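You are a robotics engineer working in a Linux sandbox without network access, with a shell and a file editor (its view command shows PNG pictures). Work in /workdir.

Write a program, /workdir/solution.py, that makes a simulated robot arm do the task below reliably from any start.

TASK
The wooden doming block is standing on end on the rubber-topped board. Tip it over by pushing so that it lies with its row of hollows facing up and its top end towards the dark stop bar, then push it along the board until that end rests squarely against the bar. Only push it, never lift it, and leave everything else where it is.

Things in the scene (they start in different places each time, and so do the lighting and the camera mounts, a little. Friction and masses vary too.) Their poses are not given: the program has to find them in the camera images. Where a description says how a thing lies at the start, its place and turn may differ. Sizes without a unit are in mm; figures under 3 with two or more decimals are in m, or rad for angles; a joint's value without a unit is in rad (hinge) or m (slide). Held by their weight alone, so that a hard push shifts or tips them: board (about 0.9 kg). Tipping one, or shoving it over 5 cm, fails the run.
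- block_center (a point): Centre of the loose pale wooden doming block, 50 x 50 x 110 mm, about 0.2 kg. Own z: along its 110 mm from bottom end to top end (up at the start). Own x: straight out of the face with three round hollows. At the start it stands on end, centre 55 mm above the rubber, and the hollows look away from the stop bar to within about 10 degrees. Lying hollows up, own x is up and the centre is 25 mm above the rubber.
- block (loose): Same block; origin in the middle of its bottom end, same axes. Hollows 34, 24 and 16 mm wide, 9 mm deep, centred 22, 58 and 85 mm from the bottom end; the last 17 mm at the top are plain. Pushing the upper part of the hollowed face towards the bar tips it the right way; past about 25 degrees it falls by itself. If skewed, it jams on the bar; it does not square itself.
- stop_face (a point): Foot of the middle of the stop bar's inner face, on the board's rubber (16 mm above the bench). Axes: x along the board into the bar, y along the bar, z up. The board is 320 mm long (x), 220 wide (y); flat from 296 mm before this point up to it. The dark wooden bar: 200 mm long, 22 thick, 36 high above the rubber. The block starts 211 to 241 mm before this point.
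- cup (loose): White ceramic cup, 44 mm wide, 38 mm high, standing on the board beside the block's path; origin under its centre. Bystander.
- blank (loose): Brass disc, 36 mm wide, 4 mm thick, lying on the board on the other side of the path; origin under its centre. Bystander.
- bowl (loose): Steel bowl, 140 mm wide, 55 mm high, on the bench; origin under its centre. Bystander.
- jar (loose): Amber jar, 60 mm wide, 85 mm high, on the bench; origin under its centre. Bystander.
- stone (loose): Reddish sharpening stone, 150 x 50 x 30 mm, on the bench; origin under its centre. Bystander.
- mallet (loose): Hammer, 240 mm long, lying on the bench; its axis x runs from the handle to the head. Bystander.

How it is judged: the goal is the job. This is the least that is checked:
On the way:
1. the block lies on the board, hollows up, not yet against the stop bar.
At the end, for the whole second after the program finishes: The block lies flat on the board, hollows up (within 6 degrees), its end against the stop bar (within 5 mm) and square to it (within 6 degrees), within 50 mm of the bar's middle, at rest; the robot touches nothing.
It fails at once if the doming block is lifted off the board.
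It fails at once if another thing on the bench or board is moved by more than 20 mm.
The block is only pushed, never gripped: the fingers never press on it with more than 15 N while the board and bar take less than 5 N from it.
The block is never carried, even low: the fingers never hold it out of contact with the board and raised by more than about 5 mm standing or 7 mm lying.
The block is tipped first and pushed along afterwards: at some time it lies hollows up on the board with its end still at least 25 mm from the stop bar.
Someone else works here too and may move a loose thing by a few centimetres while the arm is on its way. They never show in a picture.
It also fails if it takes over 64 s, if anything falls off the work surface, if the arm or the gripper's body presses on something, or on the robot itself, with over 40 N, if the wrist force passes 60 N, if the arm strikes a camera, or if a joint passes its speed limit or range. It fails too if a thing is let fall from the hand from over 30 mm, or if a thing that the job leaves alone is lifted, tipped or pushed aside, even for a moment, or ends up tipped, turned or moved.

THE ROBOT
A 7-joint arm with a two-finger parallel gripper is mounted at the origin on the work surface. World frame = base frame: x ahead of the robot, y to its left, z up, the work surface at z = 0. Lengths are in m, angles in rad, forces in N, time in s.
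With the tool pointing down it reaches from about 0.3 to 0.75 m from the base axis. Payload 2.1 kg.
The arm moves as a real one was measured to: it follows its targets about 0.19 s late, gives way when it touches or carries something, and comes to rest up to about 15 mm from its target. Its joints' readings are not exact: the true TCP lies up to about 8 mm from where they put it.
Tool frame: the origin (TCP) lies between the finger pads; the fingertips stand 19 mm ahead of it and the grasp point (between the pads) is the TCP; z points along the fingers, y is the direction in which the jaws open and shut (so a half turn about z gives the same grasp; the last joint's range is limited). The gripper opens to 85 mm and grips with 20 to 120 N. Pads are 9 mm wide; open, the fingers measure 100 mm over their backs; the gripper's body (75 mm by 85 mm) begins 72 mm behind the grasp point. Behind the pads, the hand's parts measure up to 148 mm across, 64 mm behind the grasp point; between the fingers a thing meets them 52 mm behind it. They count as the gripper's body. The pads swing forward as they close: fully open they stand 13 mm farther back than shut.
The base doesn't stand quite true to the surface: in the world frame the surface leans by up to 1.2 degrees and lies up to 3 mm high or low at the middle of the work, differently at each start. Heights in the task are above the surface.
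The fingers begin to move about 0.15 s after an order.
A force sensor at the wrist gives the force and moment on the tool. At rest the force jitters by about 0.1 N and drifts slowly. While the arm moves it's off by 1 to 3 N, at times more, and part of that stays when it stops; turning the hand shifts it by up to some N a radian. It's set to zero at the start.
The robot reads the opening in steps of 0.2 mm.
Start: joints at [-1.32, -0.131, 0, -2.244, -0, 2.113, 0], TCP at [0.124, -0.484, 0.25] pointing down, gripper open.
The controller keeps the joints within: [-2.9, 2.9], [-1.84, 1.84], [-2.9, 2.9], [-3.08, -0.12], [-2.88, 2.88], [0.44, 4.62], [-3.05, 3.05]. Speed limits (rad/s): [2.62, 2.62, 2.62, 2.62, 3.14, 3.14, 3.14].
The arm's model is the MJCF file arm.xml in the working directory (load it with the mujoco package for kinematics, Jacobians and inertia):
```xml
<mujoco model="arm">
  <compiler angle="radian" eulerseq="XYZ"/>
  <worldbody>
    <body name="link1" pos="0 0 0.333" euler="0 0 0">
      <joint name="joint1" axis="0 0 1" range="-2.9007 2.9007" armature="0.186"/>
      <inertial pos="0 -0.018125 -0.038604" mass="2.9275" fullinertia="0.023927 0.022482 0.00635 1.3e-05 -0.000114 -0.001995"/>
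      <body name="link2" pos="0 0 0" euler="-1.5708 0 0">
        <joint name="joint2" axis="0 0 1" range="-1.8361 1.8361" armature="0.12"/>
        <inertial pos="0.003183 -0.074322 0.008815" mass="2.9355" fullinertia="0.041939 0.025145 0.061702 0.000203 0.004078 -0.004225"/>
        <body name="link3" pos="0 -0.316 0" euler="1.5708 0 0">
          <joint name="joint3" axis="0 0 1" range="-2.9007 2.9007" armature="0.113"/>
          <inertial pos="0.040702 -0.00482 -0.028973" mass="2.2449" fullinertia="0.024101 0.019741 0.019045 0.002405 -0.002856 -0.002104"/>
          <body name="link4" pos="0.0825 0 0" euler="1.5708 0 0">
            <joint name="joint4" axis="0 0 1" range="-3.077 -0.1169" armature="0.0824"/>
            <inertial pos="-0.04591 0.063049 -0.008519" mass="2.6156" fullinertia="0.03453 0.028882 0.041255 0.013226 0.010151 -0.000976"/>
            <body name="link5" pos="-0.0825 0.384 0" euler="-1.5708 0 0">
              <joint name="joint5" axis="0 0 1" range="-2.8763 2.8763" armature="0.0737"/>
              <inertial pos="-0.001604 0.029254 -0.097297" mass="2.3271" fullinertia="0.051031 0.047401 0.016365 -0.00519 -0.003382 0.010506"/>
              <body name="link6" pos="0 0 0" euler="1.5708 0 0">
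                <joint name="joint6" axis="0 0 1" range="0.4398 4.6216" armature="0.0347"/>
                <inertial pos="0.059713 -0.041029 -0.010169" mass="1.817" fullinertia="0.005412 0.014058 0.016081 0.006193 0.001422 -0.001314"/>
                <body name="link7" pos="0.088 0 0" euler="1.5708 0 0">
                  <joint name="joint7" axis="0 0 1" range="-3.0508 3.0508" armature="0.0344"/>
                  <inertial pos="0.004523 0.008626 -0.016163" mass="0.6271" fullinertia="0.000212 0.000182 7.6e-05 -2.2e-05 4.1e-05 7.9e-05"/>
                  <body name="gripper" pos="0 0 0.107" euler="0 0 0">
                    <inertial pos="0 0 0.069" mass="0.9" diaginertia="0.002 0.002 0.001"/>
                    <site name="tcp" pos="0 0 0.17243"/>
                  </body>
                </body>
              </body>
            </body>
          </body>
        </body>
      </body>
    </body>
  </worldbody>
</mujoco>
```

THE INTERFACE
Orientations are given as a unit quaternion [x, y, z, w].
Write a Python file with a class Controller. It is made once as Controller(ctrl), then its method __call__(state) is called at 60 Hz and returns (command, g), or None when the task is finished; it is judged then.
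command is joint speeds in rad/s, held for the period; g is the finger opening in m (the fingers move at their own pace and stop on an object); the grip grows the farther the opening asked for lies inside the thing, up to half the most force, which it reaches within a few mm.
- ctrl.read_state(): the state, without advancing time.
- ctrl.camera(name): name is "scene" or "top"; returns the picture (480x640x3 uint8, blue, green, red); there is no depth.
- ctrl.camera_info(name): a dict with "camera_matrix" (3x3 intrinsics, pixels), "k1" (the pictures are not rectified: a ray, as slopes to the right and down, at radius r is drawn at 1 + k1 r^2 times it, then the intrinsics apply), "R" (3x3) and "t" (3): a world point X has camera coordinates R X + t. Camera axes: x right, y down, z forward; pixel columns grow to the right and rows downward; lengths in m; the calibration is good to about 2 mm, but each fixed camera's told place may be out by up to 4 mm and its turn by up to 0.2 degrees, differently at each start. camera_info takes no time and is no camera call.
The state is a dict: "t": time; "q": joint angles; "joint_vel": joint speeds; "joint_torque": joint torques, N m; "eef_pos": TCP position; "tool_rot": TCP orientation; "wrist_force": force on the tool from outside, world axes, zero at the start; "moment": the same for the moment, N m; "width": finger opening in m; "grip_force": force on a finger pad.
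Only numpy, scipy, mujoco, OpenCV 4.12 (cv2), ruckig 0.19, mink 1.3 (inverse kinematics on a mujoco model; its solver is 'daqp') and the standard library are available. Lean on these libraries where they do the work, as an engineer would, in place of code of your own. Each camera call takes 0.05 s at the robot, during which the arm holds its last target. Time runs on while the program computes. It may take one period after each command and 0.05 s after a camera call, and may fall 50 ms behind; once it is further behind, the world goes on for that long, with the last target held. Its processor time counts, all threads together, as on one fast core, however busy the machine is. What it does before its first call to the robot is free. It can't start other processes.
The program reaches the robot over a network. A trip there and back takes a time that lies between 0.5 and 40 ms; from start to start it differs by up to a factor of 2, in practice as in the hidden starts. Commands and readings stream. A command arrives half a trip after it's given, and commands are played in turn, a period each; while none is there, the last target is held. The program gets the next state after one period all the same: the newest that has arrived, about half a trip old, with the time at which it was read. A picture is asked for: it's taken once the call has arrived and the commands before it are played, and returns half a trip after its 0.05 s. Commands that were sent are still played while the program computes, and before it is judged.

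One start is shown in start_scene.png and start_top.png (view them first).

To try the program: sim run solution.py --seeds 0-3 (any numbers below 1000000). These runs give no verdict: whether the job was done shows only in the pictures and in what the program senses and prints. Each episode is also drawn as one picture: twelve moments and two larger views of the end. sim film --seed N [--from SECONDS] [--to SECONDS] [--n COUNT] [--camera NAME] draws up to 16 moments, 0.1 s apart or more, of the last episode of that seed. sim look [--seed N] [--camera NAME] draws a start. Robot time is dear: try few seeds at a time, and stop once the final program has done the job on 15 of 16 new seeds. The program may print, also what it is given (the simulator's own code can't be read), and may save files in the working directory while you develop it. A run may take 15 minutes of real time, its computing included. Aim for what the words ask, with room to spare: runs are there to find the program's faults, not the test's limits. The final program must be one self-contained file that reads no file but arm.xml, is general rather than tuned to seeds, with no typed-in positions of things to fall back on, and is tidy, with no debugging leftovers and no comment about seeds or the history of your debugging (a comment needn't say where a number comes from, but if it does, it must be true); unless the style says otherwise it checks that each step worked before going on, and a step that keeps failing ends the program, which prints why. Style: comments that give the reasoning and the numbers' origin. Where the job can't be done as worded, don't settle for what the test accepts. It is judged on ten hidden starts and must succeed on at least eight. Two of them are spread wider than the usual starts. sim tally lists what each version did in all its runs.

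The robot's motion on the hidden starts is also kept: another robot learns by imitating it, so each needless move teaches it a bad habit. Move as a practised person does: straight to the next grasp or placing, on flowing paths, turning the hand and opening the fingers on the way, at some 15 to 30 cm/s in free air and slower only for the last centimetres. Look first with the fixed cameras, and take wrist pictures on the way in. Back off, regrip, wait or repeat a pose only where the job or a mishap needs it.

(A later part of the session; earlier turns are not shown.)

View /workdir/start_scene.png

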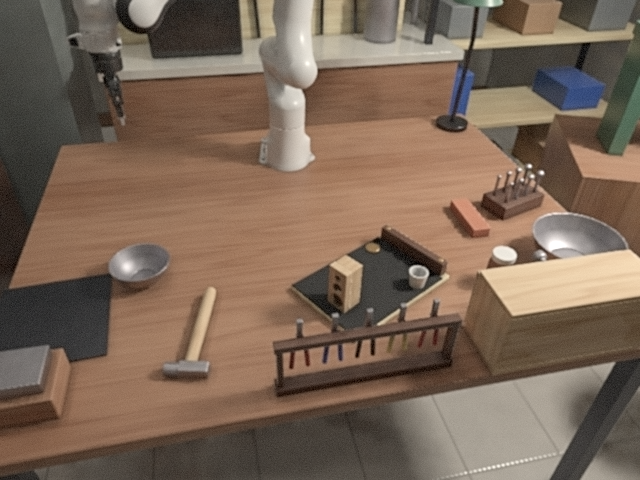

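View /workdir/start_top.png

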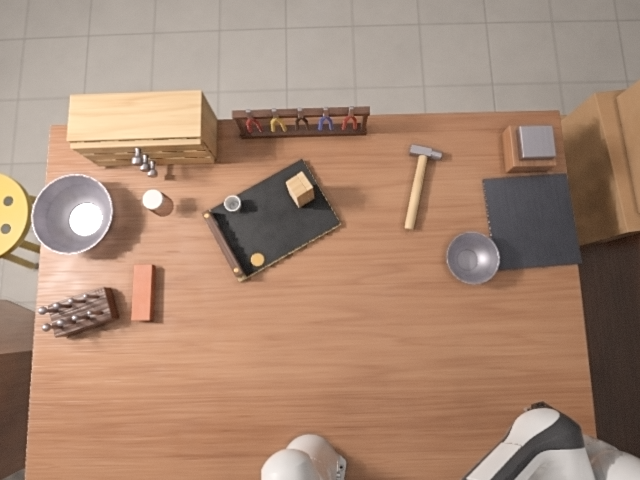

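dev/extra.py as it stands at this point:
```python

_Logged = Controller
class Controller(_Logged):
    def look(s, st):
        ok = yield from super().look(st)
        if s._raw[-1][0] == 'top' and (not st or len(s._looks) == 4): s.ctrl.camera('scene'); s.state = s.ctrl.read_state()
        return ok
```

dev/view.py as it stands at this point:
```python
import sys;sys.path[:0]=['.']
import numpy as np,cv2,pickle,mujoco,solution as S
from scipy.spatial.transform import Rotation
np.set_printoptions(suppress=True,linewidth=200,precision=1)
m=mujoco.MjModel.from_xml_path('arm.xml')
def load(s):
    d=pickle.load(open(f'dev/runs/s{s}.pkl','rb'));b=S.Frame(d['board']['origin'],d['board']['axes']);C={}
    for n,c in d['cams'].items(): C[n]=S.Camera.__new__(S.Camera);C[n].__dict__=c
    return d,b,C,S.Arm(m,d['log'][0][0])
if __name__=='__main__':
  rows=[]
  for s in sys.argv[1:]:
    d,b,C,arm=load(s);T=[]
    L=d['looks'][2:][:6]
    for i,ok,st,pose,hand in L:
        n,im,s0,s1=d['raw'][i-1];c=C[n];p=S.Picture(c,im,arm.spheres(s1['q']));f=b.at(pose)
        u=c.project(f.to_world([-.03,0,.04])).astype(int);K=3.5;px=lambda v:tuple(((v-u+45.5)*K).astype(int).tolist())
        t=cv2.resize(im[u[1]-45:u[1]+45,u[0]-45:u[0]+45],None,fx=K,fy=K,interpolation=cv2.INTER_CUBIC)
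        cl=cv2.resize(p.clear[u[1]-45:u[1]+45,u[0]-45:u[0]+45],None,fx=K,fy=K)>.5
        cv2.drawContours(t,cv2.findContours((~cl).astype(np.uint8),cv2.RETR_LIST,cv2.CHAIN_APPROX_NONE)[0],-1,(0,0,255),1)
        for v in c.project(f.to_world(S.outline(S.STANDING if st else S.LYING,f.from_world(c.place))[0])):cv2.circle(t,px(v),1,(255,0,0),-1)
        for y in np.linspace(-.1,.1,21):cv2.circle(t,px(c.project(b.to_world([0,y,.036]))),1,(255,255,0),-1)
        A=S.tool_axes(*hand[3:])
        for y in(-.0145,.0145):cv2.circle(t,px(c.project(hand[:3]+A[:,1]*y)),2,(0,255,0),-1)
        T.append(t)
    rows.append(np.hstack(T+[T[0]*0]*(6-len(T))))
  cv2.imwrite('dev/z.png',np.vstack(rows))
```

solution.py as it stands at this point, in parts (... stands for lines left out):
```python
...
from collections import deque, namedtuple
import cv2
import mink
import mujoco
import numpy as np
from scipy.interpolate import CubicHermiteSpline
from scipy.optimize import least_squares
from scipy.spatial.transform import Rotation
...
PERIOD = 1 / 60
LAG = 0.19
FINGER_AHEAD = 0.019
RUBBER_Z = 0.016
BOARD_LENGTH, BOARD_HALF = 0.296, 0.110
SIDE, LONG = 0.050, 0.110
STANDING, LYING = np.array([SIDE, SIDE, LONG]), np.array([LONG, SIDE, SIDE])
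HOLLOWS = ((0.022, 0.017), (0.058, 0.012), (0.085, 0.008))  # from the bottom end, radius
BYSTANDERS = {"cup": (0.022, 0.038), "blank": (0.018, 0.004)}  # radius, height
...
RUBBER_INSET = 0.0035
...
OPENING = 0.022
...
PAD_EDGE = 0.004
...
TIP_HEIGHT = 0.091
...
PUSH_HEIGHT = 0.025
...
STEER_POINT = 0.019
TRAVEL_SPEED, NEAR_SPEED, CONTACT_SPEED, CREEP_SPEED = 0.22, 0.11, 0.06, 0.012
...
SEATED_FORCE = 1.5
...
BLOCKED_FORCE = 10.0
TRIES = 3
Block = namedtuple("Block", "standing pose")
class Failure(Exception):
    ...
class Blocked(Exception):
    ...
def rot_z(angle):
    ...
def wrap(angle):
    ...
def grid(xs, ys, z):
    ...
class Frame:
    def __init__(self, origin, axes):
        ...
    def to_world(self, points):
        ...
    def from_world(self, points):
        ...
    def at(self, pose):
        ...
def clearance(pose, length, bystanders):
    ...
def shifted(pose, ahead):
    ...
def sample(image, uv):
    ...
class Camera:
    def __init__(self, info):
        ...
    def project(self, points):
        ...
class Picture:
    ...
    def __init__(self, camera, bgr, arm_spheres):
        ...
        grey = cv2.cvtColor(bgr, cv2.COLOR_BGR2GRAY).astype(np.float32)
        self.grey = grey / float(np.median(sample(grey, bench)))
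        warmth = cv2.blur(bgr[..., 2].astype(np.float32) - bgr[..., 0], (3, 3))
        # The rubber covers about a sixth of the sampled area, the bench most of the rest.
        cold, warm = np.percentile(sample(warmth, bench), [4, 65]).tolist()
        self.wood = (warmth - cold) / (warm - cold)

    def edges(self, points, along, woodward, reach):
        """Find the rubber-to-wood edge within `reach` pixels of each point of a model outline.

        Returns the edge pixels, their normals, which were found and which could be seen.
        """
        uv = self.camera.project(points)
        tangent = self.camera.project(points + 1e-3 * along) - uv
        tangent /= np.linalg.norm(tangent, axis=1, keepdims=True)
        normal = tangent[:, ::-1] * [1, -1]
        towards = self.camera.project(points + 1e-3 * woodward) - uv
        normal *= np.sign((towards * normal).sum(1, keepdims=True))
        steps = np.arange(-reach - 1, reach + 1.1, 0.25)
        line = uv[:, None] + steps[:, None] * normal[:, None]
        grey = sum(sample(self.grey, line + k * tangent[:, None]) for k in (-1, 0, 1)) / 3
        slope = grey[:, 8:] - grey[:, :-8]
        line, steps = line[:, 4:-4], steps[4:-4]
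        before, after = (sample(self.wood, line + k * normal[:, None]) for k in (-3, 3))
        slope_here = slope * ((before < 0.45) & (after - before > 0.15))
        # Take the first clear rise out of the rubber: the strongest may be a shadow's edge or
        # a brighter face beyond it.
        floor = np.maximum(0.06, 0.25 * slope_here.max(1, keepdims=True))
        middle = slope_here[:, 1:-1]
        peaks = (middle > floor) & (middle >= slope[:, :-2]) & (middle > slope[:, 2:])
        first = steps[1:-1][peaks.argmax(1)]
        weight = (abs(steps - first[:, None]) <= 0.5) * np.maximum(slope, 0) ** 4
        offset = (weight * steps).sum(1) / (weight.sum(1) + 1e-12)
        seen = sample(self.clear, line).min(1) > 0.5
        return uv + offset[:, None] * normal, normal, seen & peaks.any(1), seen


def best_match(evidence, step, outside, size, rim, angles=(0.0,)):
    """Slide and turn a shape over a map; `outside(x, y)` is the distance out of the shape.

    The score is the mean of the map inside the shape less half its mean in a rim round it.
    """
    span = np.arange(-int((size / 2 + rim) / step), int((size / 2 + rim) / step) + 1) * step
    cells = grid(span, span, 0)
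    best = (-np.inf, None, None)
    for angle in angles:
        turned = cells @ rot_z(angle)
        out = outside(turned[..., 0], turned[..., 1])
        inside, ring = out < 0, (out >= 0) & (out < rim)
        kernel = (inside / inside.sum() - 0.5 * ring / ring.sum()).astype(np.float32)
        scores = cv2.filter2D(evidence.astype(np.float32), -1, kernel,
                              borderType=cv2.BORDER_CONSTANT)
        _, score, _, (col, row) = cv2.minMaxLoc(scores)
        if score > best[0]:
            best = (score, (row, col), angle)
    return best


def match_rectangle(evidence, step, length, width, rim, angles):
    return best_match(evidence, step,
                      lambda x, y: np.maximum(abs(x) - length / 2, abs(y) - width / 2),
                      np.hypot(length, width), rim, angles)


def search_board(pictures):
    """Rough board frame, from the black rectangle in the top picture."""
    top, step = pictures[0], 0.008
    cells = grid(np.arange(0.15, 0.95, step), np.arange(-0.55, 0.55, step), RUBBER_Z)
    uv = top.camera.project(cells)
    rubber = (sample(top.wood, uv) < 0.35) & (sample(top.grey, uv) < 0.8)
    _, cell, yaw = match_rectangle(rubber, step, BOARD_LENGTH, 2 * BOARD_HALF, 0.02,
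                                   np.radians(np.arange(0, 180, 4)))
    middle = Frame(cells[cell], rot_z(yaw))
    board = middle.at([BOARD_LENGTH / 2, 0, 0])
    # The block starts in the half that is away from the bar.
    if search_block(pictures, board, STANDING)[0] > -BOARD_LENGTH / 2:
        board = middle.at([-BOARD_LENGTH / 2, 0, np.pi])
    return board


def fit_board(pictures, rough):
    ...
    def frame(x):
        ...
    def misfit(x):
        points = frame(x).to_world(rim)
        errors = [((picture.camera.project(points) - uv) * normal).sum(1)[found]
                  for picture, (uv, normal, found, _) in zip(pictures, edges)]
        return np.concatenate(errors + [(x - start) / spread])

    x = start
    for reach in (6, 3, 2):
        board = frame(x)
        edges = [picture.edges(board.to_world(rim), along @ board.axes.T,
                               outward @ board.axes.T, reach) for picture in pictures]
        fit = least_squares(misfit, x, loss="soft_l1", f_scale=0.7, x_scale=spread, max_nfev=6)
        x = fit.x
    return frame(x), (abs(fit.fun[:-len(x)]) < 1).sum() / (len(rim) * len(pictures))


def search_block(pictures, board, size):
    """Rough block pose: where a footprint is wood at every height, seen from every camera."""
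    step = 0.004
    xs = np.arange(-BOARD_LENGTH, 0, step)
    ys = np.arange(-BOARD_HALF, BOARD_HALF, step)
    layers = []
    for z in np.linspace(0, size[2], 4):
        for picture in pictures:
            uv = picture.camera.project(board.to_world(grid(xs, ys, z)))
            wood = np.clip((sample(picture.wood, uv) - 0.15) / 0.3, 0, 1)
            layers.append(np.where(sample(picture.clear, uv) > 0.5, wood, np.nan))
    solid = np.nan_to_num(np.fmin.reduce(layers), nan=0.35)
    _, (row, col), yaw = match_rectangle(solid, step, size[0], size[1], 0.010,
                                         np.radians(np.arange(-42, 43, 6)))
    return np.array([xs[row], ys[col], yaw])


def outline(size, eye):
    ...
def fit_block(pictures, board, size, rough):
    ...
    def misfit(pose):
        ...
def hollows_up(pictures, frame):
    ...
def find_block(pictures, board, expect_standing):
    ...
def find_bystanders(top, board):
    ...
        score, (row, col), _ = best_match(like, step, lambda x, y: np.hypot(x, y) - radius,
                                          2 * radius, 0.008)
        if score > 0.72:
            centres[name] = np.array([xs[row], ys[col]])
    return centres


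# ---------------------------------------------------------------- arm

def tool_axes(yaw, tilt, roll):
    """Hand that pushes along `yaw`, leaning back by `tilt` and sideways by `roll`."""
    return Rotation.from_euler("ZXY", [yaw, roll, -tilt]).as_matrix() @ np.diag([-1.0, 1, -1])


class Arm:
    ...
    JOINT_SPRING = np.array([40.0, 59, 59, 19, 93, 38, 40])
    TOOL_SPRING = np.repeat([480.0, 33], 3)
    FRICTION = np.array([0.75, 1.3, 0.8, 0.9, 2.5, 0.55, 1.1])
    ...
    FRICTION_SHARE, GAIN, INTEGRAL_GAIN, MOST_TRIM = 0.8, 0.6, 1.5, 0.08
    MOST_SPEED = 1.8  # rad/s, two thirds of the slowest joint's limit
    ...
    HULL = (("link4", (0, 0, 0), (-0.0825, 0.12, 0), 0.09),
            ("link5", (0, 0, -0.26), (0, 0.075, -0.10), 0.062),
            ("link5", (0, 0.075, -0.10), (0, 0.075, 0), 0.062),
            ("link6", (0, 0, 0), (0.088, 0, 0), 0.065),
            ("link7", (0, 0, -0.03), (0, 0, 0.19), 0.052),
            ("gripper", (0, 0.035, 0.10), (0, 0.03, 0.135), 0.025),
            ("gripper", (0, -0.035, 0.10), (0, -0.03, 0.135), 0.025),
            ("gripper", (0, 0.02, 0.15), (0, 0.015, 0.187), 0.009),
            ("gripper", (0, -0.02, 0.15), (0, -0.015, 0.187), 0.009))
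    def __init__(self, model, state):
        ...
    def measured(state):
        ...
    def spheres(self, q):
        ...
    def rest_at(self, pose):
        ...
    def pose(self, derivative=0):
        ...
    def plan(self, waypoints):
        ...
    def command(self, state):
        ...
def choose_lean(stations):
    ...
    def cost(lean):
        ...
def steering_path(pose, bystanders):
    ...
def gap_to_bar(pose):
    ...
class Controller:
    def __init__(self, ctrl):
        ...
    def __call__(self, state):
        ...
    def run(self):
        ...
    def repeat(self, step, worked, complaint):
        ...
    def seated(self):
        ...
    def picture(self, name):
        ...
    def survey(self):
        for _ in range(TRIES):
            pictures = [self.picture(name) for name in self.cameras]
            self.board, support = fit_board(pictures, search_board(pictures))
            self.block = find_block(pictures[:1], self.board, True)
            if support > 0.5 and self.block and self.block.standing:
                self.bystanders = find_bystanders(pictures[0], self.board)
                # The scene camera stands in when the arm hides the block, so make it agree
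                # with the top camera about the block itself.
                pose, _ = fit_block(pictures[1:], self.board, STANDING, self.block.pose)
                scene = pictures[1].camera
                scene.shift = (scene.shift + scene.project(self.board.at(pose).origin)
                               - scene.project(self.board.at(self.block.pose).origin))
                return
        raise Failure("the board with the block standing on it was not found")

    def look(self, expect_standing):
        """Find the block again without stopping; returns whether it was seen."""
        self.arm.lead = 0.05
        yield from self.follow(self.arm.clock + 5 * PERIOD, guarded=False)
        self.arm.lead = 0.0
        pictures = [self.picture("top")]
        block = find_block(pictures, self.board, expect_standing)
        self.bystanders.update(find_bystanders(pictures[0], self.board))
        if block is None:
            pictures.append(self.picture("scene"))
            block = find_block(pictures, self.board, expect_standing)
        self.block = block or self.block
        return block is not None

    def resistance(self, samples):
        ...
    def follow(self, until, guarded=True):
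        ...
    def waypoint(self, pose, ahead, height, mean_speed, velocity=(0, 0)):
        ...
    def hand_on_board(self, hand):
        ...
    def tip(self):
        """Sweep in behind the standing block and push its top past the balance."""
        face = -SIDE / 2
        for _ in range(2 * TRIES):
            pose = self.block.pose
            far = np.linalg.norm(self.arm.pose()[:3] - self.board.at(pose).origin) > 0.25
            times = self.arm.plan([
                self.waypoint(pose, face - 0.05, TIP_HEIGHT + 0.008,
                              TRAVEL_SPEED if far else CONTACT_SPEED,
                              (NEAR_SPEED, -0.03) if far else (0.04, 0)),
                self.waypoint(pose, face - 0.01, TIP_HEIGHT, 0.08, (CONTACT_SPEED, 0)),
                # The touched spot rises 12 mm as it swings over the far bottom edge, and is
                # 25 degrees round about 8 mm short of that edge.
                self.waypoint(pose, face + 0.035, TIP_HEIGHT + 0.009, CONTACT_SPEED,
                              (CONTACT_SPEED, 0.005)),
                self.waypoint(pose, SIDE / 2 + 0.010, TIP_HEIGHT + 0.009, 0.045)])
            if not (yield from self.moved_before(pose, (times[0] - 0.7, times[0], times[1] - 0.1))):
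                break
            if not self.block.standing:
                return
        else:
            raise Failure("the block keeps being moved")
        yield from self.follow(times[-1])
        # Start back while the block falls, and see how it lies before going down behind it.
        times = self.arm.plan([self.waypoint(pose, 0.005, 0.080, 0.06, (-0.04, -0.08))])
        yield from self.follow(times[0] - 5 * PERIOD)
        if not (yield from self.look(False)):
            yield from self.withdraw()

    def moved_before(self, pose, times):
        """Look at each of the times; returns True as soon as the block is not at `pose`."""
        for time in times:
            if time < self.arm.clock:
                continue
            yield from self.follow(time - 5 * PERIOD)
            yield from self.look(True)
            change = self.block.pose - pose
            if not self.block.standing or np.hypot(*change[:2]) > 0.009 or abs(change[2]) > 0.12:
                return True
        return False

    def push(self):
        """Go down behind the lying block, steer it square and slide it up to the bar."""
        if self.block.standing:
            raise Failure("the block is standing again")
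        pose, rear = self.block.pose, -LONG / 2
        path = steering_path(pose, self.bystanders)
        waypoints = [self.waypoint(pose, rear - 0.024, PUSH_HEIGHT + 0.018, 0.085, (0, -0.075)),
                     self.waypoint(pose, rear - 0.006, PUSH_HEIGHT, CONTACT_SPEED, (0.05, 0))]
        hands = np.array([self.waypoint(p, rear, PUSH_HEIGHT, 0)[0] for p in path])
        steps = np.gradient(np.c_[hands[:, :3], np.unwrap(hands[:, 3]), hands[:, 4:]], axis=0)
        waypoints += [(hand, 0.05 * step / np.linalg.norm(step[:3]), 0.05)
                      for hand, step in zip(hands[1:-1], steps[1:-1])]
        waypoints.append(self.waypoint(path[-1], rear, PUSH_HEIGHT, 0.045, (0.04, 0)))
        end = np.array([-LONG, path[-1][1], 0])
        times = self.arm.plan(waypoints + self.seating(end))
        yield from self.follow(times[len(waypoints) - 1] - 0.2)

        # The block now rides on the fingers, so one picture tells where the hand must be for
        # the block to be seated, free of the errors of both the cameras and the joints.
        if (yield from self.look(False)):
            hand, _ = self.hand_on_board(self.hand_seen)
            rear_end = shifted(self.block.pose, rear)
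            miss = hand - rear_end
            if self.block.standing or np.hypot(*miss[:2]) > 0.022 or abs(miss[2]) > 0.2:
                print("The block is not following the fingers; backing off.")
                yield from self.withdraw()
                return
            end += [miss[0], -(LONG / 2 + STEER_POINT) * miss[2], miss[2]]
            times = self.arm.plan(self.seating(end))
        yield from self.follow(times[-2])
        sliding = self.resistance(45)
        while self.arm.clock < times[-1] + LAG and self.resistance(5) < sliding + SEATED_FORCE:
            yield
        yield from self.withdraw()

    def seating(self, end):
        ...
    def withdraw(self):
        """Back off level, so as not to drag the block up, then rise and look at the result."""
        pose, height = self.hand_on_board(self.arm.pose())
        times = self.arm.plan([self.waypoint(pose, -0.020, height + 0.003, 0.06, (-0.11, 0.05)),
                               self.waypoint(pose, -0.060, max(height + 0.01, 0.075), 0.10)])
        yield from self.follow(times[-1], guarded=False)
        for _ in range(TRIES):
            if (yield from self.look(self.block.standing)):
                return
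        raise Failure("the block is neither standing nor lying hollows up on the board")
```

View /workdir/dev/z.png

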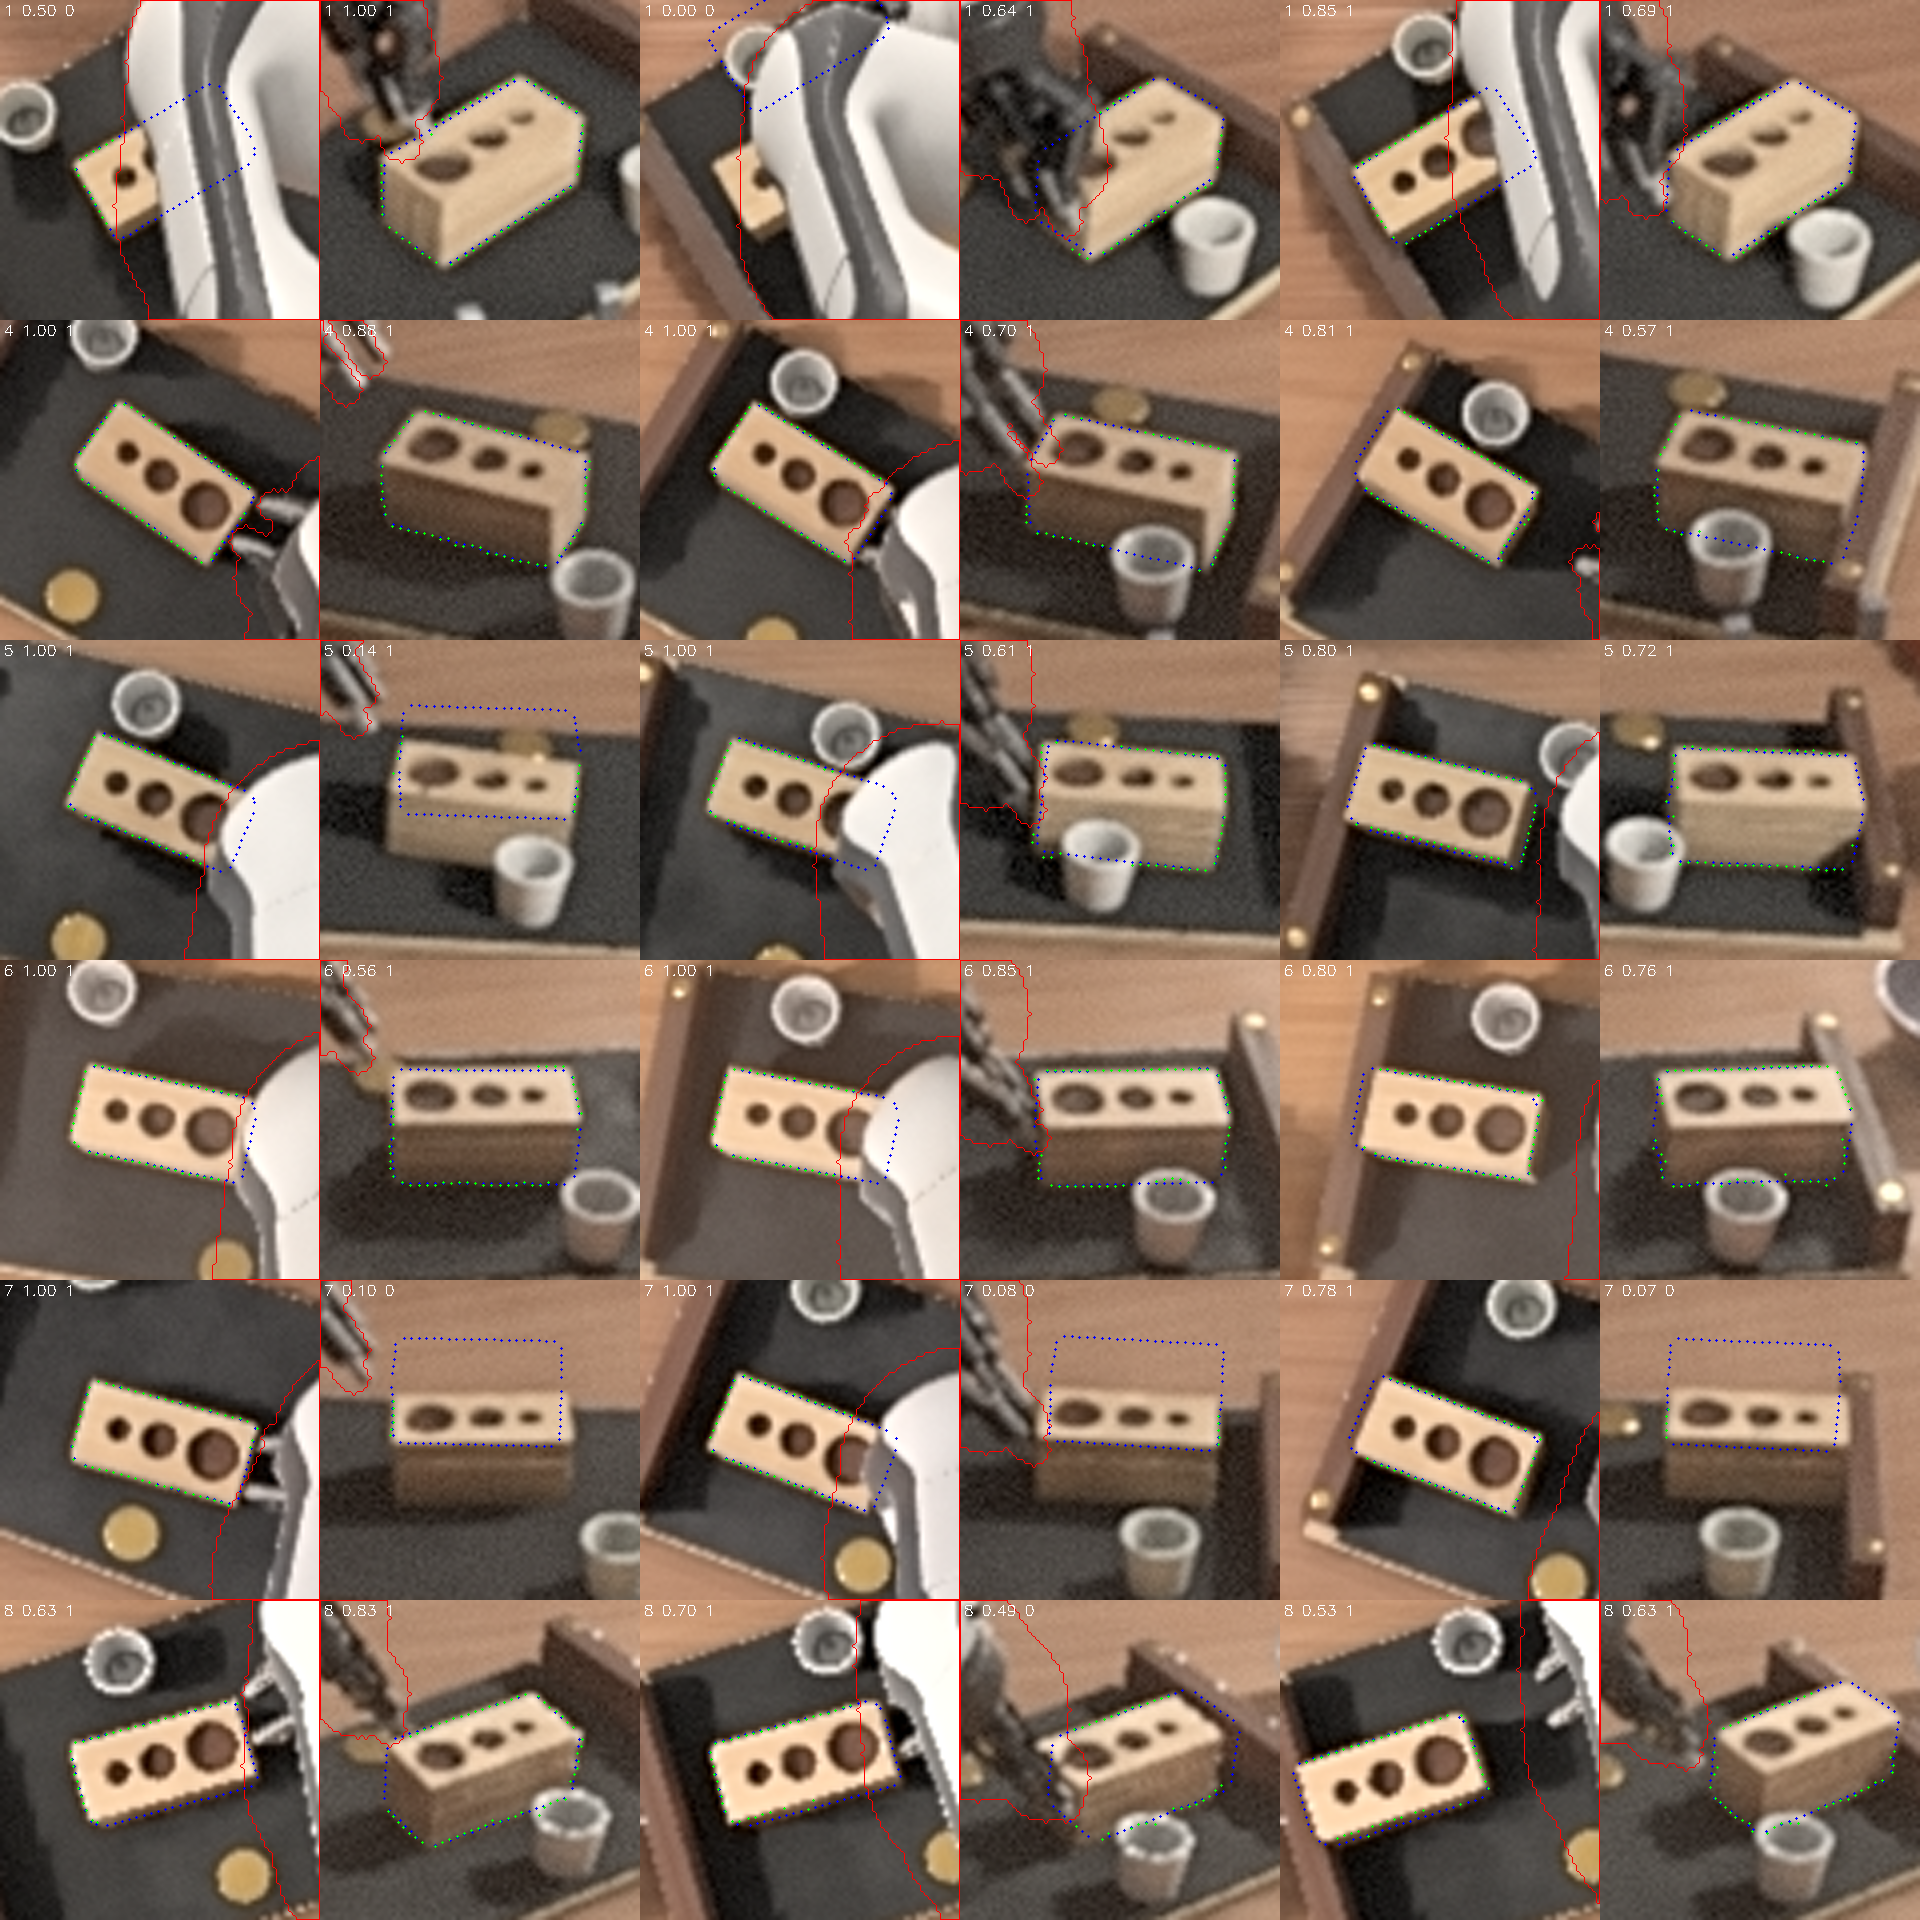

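```bash
cd /workdir; python - <<'E'
s=open('solution.py').read()

a=s.index("    def edges(self");b=s.index("def best_match")
s=s[:a]+'''    def edges(self, points, along, brighter, reach, from_rubber=False):
        """Find the dark-to-bright edge within `reach` pixels of each point of a model outline.

        Returns the edge pixels, their normals, which were found and which could be seen.
        """
        uv = self.camera.project(points)
        tangent = self.camera.project(points + 1e-3 * along) - uv
        tangent /= np.linalg.norm(tangent, axis=1, keepdims=True)
        normal = tangent[:, ::-1] * [1, -1]
        towards = self.camera.project(points + 1e-3 * brighter) - uv
        normal *= np.sign((towards * normal).sum(1, keepdims=True))
        steps = np.arange(-reach - 1, reach + 1.1, 0.25)
        line = uv[:, None] + steps[:, None] * normal[:, None]
        grey = sum(sample(self.grey, line + k * tangent[:, None]) for k in (-1, 0, 1)) / 3
        slope = grey[:, 8:] - grey[:, :-8]
        line, steps = line[:, 4:-4], steps[4:-4]
        rise = slope
        if from_rubber:
            before, after = (sample(self.wood, line + k * normal[:, None]) for k in (-3, 3))
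            rise = slope * ((before < 0.45) & (after - before > 0.15))
        # Out of the rubber take the first clear rise, since the strongest may be the edge of a
        # shadow beyond it; elsewhere take the strongest.
        floor = np.maximum(0.06, (0.25 if from_rubber else 0.95) * rise.max(1, keepdims=True))
        middle = rise[:, 1:-1]
        peaks = (middle > floor) & (middle >= slope[:, :-2]) & (middle > slope[:, 2:])
        first = steps[1:-1][peaks.argmax(1)]
        weight = (abs(steps - first[:, None]) <= 0.5) * np.maximum(slope, 0) ** 4
        offset = (weight * steps).sum(1) / (weight.sum(1) + 1e-12)
        seen = sample(self.clear, line).min(1) > 0.5
        return uv + offset[:, None] * normal, normal, seen & peaks.any(1), seen


'''+s[b:]
s=s.replace('''                               outward @ board.axes.T, reach) for picture in pictures]''','''                               outward @ board.axes.T, reach, True) for picture in pictures]''')

a=s.index("def best_match");b=s.index("def search_board")
s=s[:a]+'''def rectangle(length, width):
    return lambda x, y: np.maximum(abs(x) - length / 2, abs(y) - width / 2)


def hollowed_face(x, y):
    into_hollows = [radius - np.hypot(x + LONG / 2 - place, y) for place, radius in HOLLOWS]
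    return np.maximum(rectangle(LONG, SIDE)(x, y), np.max(into_hollows, 0))


def best_match(evidence, step, outside, radius, rim, degrees=(0,)):
    """Slide and turn a shape over a map; `outside(x, y)` is the distance out of the shape.

    The score is the mean of the map inside the shape less its mean in a rim round it.
    Returns the best score, its cell and its angle.
    """
    half = int((radius + rim) / step)
    span = np.arange(-half, half + 1) * step
    cells = grid(span, span, 0)
    best = (-np.inf, None, None)
    for angle in np.radians(degrees):
        turned = cells @ rot_z(angle)
        out = outside(turned[..., 0], turned[..., 1])
        inside, ring = out < 0, (out >= 0) & (out < rim)
        kernel = (inside / inside.sum() - ring / ring.sum()).astype(np.float32)
        scores = cv2.filter2D(evidence.astype(np.float32), -1, kernel,
                              borderType=cv2.BORDER_CONSTANT)
        _, score, _, (col, row) = cv2.minMaxLoc(scores)
        if score > best[0]:
            best = (score, (row, col), angle)
    return best


def board_cells(step, height):
    return grid(np.arange(-BOARD_LENGTH, 0.01, step), np.arange(-BOARD_HALF, BOARD_HALF, step),
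                height)


'''+s[b:]
s=s.replace('''match_rectangle(rubber, step, BOARD_LENGTH, 2 * BOARD_HALF, 0.02,
                                   np.radians(np.arange(0, 180, 4)))''','''best_match(rubber, step, rectangle(BOARD_LENGTH, 2 * BOARD_HALF), 0.19, 0.02,
                              range(0, 180, 4))''')
s=s.replace("if search_block(pictures, board, STANDING)[0]","if search_standing(pictures, board)[0]")

a=s.index("def search_block");b=s.index("# ---------------------------------------------------------------- arm")
s=s[:a]+'''def search_standing(pictures, board):
    """Rough pose: the square footprint that is wood at every height, in every picture."""
    step, layers = 0.004, []
    for height in np.linspace(0, LONG, 4):
        cells = board_cells(step, height)
        for picture in pictures:
            uv = picture.camera.project(board.to_world(cells))
            wood = np.clip((sample(picture.wood, uv) - 0.12) / 0.2, 0, 1)
            layers.append(np.where(sample(picture.clear, uv) > 0.5, wood, np.nan))
    solid = np.nan_to_num(np.fmin.reduce(layers), nan=0.3)
    # The blurred colour makes the footprint look a few mm too large.
    _, cell, yaw = best_match(solid, step, rectangle(SIDE + step, SIDE + step), 0.04, 0.012,
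                              range(-24, 25, 8))
    return np.r_[cells[cell][:2], yaw]


def search_lying(pictures, board):
    """Rough pose: the bright face with three dark hollows, in the plane where it must lie."""
    step, contrast = 0.003, 0
    cells = board_cells(step, SIDE)
    for picture in pictures:
        uv = picture.camera.project(board.to_world(cells))
        grey, clear = sample(picture.grey, uv), sample(picture.clear, uv)
        # Against the local mean of what is visible, hidden parts count neither for nor against.
        total, weight = (cv2.GaussianBlur(m, (0, 0), 0.012 / step) for m in (grey * clear, clear))
        contrast = contrast + clear * (grey - total / (weight + 1e-6))
    _, cell, yaw = best_match(contrast, step, hollowed_face, 0.061, 0.009, range(-30, 31, 6))
    return np.r_[cells[cell][:2], yaw]


def block_edges(standing, eye):
    """Points every 5 mm on the block's edges, with tangents and directions to the bright side.

    The lit top face is the dependable part. A side face may be nearly as dark as the rubber,
    so the rest of the silhouette is used only for the standing block, whose top is small.
    """
    size = STANDING if standing else LYING
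    half, axes = size / 2, np.eye(3)
    middle = half * [0, 0, 1]
    eye = eye - middle
    edges = []
    for k, i, j in ((0, 1, 2), (1, 0, 2), (2, 0, 1)):
        foreshortening = np.hypot(eye[i], eye[j]) / np.linalg.norm(eye)
        spots = np.linspace(-1, 1, int(size[k] * foreshortening / 0.005) + 2)[1:-1]
        for a, b in ((-1, -1), (-1, 1), (1, -1), (1, 1)):
            edge = middle + a * half[i] * axes[i] + b * half[j] * axes[j]
            if j == 2 and b == 1:
                inward = -a * axes[i]
            elif standing and (a * eye[i] > half[i]) != (b * eye[j] > half[j]):
                inward = -a * axes[i] - b * axes[j]  # just one of its faces looks at the eye
            else:
                continue
            edges += [(edge + s * half[k] * axes[k], axes[k], inward) for s in spots]
    for place, radius in () if standing else HOLLOWS:
        for angle in np.linspace(0, 2 * np.pi, int(2 * np.pi * radius / 0.005), endpoint=False):
            out, along, _ = rot_z(angle).T
            edges.append((radius * out + [place - LONG / 2, 0, SIDE], along, out))
    return map(np.array, zip(*edges))


def fit_block(pictures, board, standing, rough):
    """Fit the block's edges; returns the pose and the share of visible edge that fits."""
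    def misfit(pose):
        frame = board.at(pose)
        errors = [((picture.camera.project(frame.to_world(points)) - uv) * normal).sum(1)[found]
                  for picture, points, uv, normal, found, _ in edges]
        return np.concatenate(errors + [(pose - rough) / [0.02, 0.02, 0.3]])

    pose = rough
    for reach in (4, 2.5, 2):
        frame, edges = board.at(pose), []
        for picture in pictures:
            points, along, brighter = block_edges(standing, frame.from_world(picture.camera.place))
            edges.append((picture, points, *picture.edges(
                frame.to_world(points), along @ frame.axes.T, brighter @ frame.axes.T, reach)))
        fit = least_squares(misfit, pose, loss="cauchy", f_scale=0.5,
                            x_scale=[0.002, 0.002, 0.05], max_nfev=6)
        pose = fit.x
    # Under 40 points (20 cm of edge) do not fix a pose, however well they fit.
    return pose, (abs(fit.fun[:-3]) < 1).sum() / max(sum(e[-1].sum() for e in edges), 40)


def hollows_up(pictures, frame):
    """Whether the top face is clearly darker at the hollows than beside them."""
    ratios = []
    for picture in pictures:
        for place, radius in HOLLOWS:
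            span = np.linspace(-0.4, 0.4, 3) * radius
            hollow, land = (picture.camera.project(frame.to_world(
                grid(place - LONG / 2 + span, ys, SIDE))) for ys in (span, [-0.021, 0.021]))
            if sample(picture.clear, hollow).min() > 0.5:
                ratios.append(np.median(sample(picture.grey, hollow))
                              / np.median(sample(picture.grey, land)))
    return len(ratios) > 0 and np.median(ratios) < 0.85


def find_block(pictures, board):
    """The block, lying hollows up with its top end towards the bar or standing; else None."""
    pose, support = fit_block(pictures, board, False, search_lying(pictures, board))
    if support > 0.6 and hollows_up(pictures, board.at(pose)):
        return Block(False, pose)
    pose, support = fit_block(pictures, board, True, search_standing(pictures, board))
    return Block(True, pose) if support > 0.5 else None


def find_bystanders(top, board, block):
    """Centres of the white cup and the brass disc, if the top picture shows them whole."""
    step, centres = 0.002, {}
    for name, (radius, height) in BYSTANDERS.items():
        cells = board_cells(step, height)
        uv = top.camera.project(board.to_world(cells))
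        like = (sample(top.grey, uv) > 0.7) & ((sample(top.wood, uv) < 0.5) == (name == "cup"))
        score, cell, _ = best_match(like & (sample(top.clear, uv) > 0.5), step,
                                    lambda x, y: np.hypot(x, y) - radius, radius, 0.008)
        centre, span = cells[cell][:2], int(radius / step)
        around = uv[tuple(slice(max(i - span, 0), i + span + 1) for i in cell)]
        beside_block = clearance(block.pose, SIDE if block.standing else LONG, {name: centre})
        if score > 0.6 and sample(top.clear, around).min() > 0.5 and beside_block > -0.005:
            centres[name] = centre
    return centres


'''+s[b:]
s=s.replace("find_block(pictures[:1], self.board, True)","find_block(pictures[:1], self.board)")
s=s.replace("self.bystanders = find_bystanders(pictures[0], self.board)","self.bystanders = find_bystanders(pictures[0], self.board, self.block)")
s=s.replace("fit_block(pictures[1:], self.board, STANDING,","fit_block(pictures[1:], self.board, True,")
s=s.replace('''        block = find_block(pictures, self.board, expect_standing)
        self.bystanders.update(find_bystanders(pictures[0], self.board))
''','''        block = find_block(pictures, self.board)
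''').replace("find_block(pictures, self.board, expect_standing)","find_block(pictures, self.board)")
s=s.replace('''        self.block = block or self.block
''','''        self.block = block or self.block
        self.bystanders.update(find_bystanders(pictures[0], self.board, self.block))
''')
s=s.replace("def look(self, expect_standing)","def look(self)").replace("self.look(True)","self.look()").replace("self.look(False)","self.look()").replace("self.look(self.block.standing)","self.look()")
open('solution.py','w').write(s)
for f in('dev/hooks.py','dev/extra.py'):
    t=open(f).read().replace("look(s, st)","look(s)").replace(".look(st)",".look()").replace("(not st or","(not s.block.standing or");open(f,'w').write(t)
t=open('dev/view.py').read().replace("S.outline(S.STANDING if st else S.LYING,f.from_world(c.place))[0]","next(S.block_edges(st,f.from_world(c.place)))");open('dev/view.py','w').write(t)
E
cat > dev/replay.py <<'E'
from view import *
import time
k=np.array([1e3,1e3,57.3])
def both(p,b):
    a,sa=S.fit_block(p,b,False,S.search_lying(p,b));c,sc=S.fit_block(p,b,True,S.search_standing(p,b));t=time.process_time();r=S.find_block(p,b);t=time.process_time()-t
    return '%s L%.2f%s S%.2f %s'%('-' if r is None else 'SL'[not r.standing],sa,'h' if S.hollows_up(p,b.at(a)) else ' ',sc,'' if r is None else r.pose*k),r,t
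for s in sys.argv[1:]:
    d,b,C,arm=load(s);print('seed',s)
    for i,(n,im,s0,s1) in enumerate(d['raw']):
        if n=='scene':continue
        p=[S.Picture(C[n],im,arm.spheres(s1['q']))];o,r,t=both(p,b);o='%-44s'%o
        if i==0:
            xs=np.arange(-.012,.012,.00025);g=np.median(S.sample(p[0].grey,C[n].project(b.to_world(S.grid(xs,np.linspace(-.07,.07,50),.036)))),1);bar=xs[8:-8][(g[16:]-g[:-16]).argmax()]*1e3
        if i+1<len(d['raw']) and d['raw'][i+1][0]=='scene':
            n,im,s0,s1=d['raw'][i+1];p2=[S.Picture(C[n],im,arm.spheres(s1['q']))];o+='%-44s'%both(p2,b)[0]+both(p+p2,b)[0]
        elif i>0 and r and r.standing: continue
        print('  ',o,'%.0fms'%(t*1e3))
    print('   bar %.1f nose'%bar, r and round(-S.gap_to_bar(r.pose)*1e3,1))
E
python dev/replay.py 0 1 2 3 4 5 6 7 8 9
python - <<'E'
import pickle,cv2,numpy as np
T=[]
for s in range(10):
    r=[x for x in pickle.load(open(f'dev/runs/s{s}.pkl','rb'))['raw'] if x[0]=='top']
    a,b=r[0][1],r[-1][1];g=lambda i:cv2.cvtColor(i,6)
    T.append(np.dstack([g(a),g(b),g(b)])[70:370,40:600])
cv2.imwrite('dev/z.png',np.vstack([np.hstack((T+[T[0]*0]*2)[i*3:i*3+3]) for i in range(4)]))
E
```

View /workdir/dev/z.png

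```text
seed 0
   S L0.26h S0.92 [-217.3   13.9    4.3]       - L0.25  S0.15                              S L0.18  S0.83 [-215.5   14.3    3.5] 28ms
   L L0.78h S0.31 [-138.4   18.3    3.4]        16ms
   L L0.77h S0.32 [-87.4  16.6  -1.5]           16ms
   L L0.76h S0.37 [-56.9  18.6  -0.3]           17ms
   bar -1.5 nose -1.9
seed 1
   S L0.25  S0.95 [-232.4   -2.    -1.6]       S L0.23  S0.90 [-233.3   -2.6   -1. ]       S L0.21  S0.92 [-232.7   -2.2   -1.7] 29ms
   - L0.29h S0.25                              S L0.22  S0.89 [-232.6   -2.8   -1.5]       S L0.16  S0.85 [-232.4   -2.7   -1. ] 28ms
   - L0.38  S0.12                              L L0.62h S0.25 [-152.4   -2.8   -0.6]       L L0.61h S0.25 [-151.5   -3.4   -2.2] 27ms
   - L0.23  S0.05                              - L0.59h S0.05                              - L0.56h S0.14  25ms
   L L1.00h S0.27 [-55.9  -6.7   0.3]          L L0.64h S0.23 [-56.2  -4.5  -0.3]          L L0.77h S0.23 [-56.   -5.3  -1.2] 16ms
   bar -2.5 nose -0.9
seed 2
   S L0.26h S1.00 [-223.4    7.8   -7.9]       - L0.23  S0.11                              S L0.21  S0.94 [-222.1    8.1   -8.7] 25ms
   L L0.79h S0.34 [-146.3   -3.4   -8.2]        16ms
   L L0.76h S0.34 [-84.2 -14.6  -4.1]           16ms
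   L L0.80h S0.34 [-54.9 -14.3  -0.7]           15ms
   bar 0.5 nose 0.1
seed 3
   S L0.25  S0.84 [-237.3   -0.3   -5.3]       - L0.23  S0.19                              S L0.17  S0.89 [-237.2   -0.2   -4. ] 26ms
   L L1.00h S0.63 [-157.7   -8.8   -5.9]        16ms
   L L1.00h S0.50 [-84.3 -15.8  -2.6]           15ms
   L L1.00h S0.63 [-54.9 -18.1   0.3]           16ms
   bar -3.0 nose 0.1
seed 4
   S L0.30  S1.00 [-222.7   -1.5   -5.2]       - L0.25  S0.15                              S L0.17  S0.90 [-222.3   -1.8   -5.7] 25ms
   S L0.28  S1.00 [-222.7   -1.4   -5.2]       - L0.21  S0.15                              S L0.15  S0.92 [-222.4   -1.7   -5.6] 26ms
   L L0.78h S0.31 [-145.2  -10.3   -6.2]       L L0.84h S0.15 [-144.6  -10.9   -6. ]       L L0.80h S0.27 [-145.   -10.5   -6.1] 16ms
   L L0.76h S0.33 [-92.4 -19.   -3.5]          L L0.85h S0.18 [-88.5 -19.5  -2.6]          L L0.74h S0.22 [-92.  -19.1  -3.2] 16ms
   L L0.82h S0.36 [-56.3 -19.9  -1.2]          L L0.86h S0.10 [-54.9 -20.2  -0.9]          L L0.82h S0.30 [-55.8 -20.   -1. ] 16ms
   bar -1.5 nose -1.3
seed 5
   S L0.28  S1.00 [-239.1   -2.7   -7.6]       - L0.24  S0.15                              S L0.23  S0.97 [-239.    -2.8   -9.9] 26ms
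   S L0.35  S0.92 [-239.2   -2.6   -7.3]       - L0.22  S0.19                              S L0.24  S0.93 [-239.1   -2.7  -10.1] 26ms
   L L0.98h S0.52 [-158.9  -14.1   -8.1]       L L0.81h S0.13 [-159.5  -13.7   -7.9]       L L0.92h S0.27 [-159.1  -14.    -7.8] 17ms
   L L0.95h S0.51 [-114.7  -24.2   -4.4]       L L0.88h S0.29 [-110.8  -24.4   -2.4]       L L0.86h S0.26 [-114.1  -24.2   -3.8] 15ms
   L L0.96h S0.45 [-54.5 -22.3   0.5]          L L0.82h S0.15 [-55.3 -21.3   0.7]          L L0.92h S0.23 [-54.6 -21.9   0.9] 16ms
   bar 0.3 nose 0.5
seed 6
   S L0.24h S0.87 [-210.7    5.1   -3.4]       S L0.41  S0.70 [-211.1    5.2   -6.6]       S L0.17  S0.83 [-210.4    4.9   -1.7] 24ms
   S L0.25h S0.72 [-210.7    5.    -3.2]       S L0.41  S0.68 [-211.1    5.8   -6.8]       S L0.18  S0.78 [-210.3    5.1   -1.9] 25ms
   L L0.77h S0.40 [-131.6    0.    -3.7]       L L0.99h S0.13 [-131.6    1.2   -3.4]       L L0.83h S0.25 [-131.6    0.5   -3.7] 15ms
   L L0.74h S0.39 [-88.7  -5.5  -2.3]          L L0.96h S0.08 [-84.6  -4.4  -1.9]          L L0.75h S0.19 [-87.9  -5.2  -2.6] 16ms
   L L0.79h S0.31 [-54.8  -6.   -0.9]          L L1.00h S0.17 [-54.4  -4.9  -0.4]          L L0.85h S0.23 [-54.7  -5.7  -0.7] 16ms
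   bar 1.0 nose 0.2
seed 7
   S L0.28h S0.90 [-232.4   12.1    5. ]       - L0.28  S0.14                              S L0.17  S0.78 [-232.    12.4    5.4] 25ms
   S L0.24h S0.88 [-232.3   12.2    5.1]       - L0.29  S0.10                              S L0.19  S0.88 [-231.7   12.4    3.1] 26ms
   L L0.81h S0.47 [-152.9   19.4    4.7]       L L0.93h S0.22 [-153.4   19.2    4.4]       L L0.89h S0.24 [-152.9   19.3    4.6] 16ms
   L L0.80h S0.52 [-88.7  21.1  -1.5]          L L0.99h S0.18 [-85.4  20.7  -1.4]          L L0.83h S0.29 [-87.8  20.9  -1.8] 16ms
   L L0.80h S0.37 [-54.9  24.   -1. ]          L L0.94h S0.19 [-55.3  23.5  -0.2]          L L0.89h S0.30 [-54.9  23.9  -0.9] 16ms
   bar 0.8 nose 0.1
seed 8
   S L0.31  S1.00 [-214.9   -3.    -2.6]       S L0.36  S0.89 [-215.9   -5.9   -2. ]       S L0.20  S0.91 [-215.    -3.8   -2.2] 25ms
   S L0.35  S1.00 [-214.9   -3.    -2.4]       S L0.39  S0.88 [-216.    -6.3   -1.9]       S L0.18  S0.97 [-215.    -3.8   -2.4] 25ms
   L L1.00h S0.47 [-134.9   -5.5   -2.1]       L L0.88h S0.22 [-137.6   -9.    -2. ]       L L0.78h S0.36 [-135.    -6.4   -2.3] 16ms
   L L1.00h S0.47 [-89.4  -6.   -1.7]          L L0.96h S0.12 [-89.3  -9.5  -2.5]          L L0.90h S0.25 [-89.3  -7.   -1.7] 16ms
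   L L0.98h S0.44 [-55.1  -6.2   1.1]          L L0.89h S0.28 [-58.3 -10.    0.1]          L L0.77h S0.17 [-55.7  -7.6   0.1] 17ms
   L L0.98h S0.45 [-55.1  -7.    0. ]          L L0.89h S0.28 [-58.3 -10.2   0.2]          L L0.76h S0.18 [-55.8  -7.7  -0.1] 17ms
   L L0.96h S0.42 [-55.2  -7.   -0. ]          L L0.93h S0.23 [-58.2 -10.    0.1]          L L0.79h S0.20 [-55.8  -7.8  -0. ] 17ms
   bar 0.8 nose -0.2
seed 9
   S L0.35  S0.87 [-218.5   11.8    6.8]       S L0.22h S0.87 [-218.9   10.8    8.5]       S L0.25  S0.86 [-218.7   11.4    7.6] 26ms
   S L0.42  S0.76 [-218.7   11.6    6.8]       S L0.26h S0.81 [-218.8   11.     7.8]       S L0.23  S0.77 [-218.7   11.4    7.3] 26ms
   L L0.89h S0.47 [-140.8   21.9    7.2]       L L0.86h S0.20 [-142.8   21.3    6.3]       L L0.87h S0.27 [-141.4   21.7    6.9] 17ms
   L L1.00h S0.52 [-103.    28.2    1.2]       L L0.84h S0.22 [-103.2   27.6   -0.2]       L L0.89h S0.31 [-103.    27.9    0.5] 17ms
   L L0.98h S0.52 [-53.9  29.4   0.1]          L L0.85h S0.25 [-56.2  28.4  -0.6]          L L0.88h S0.28 [-54.3  29.   -0.3] 17ms
   bar 1.3 nose 1.1
```

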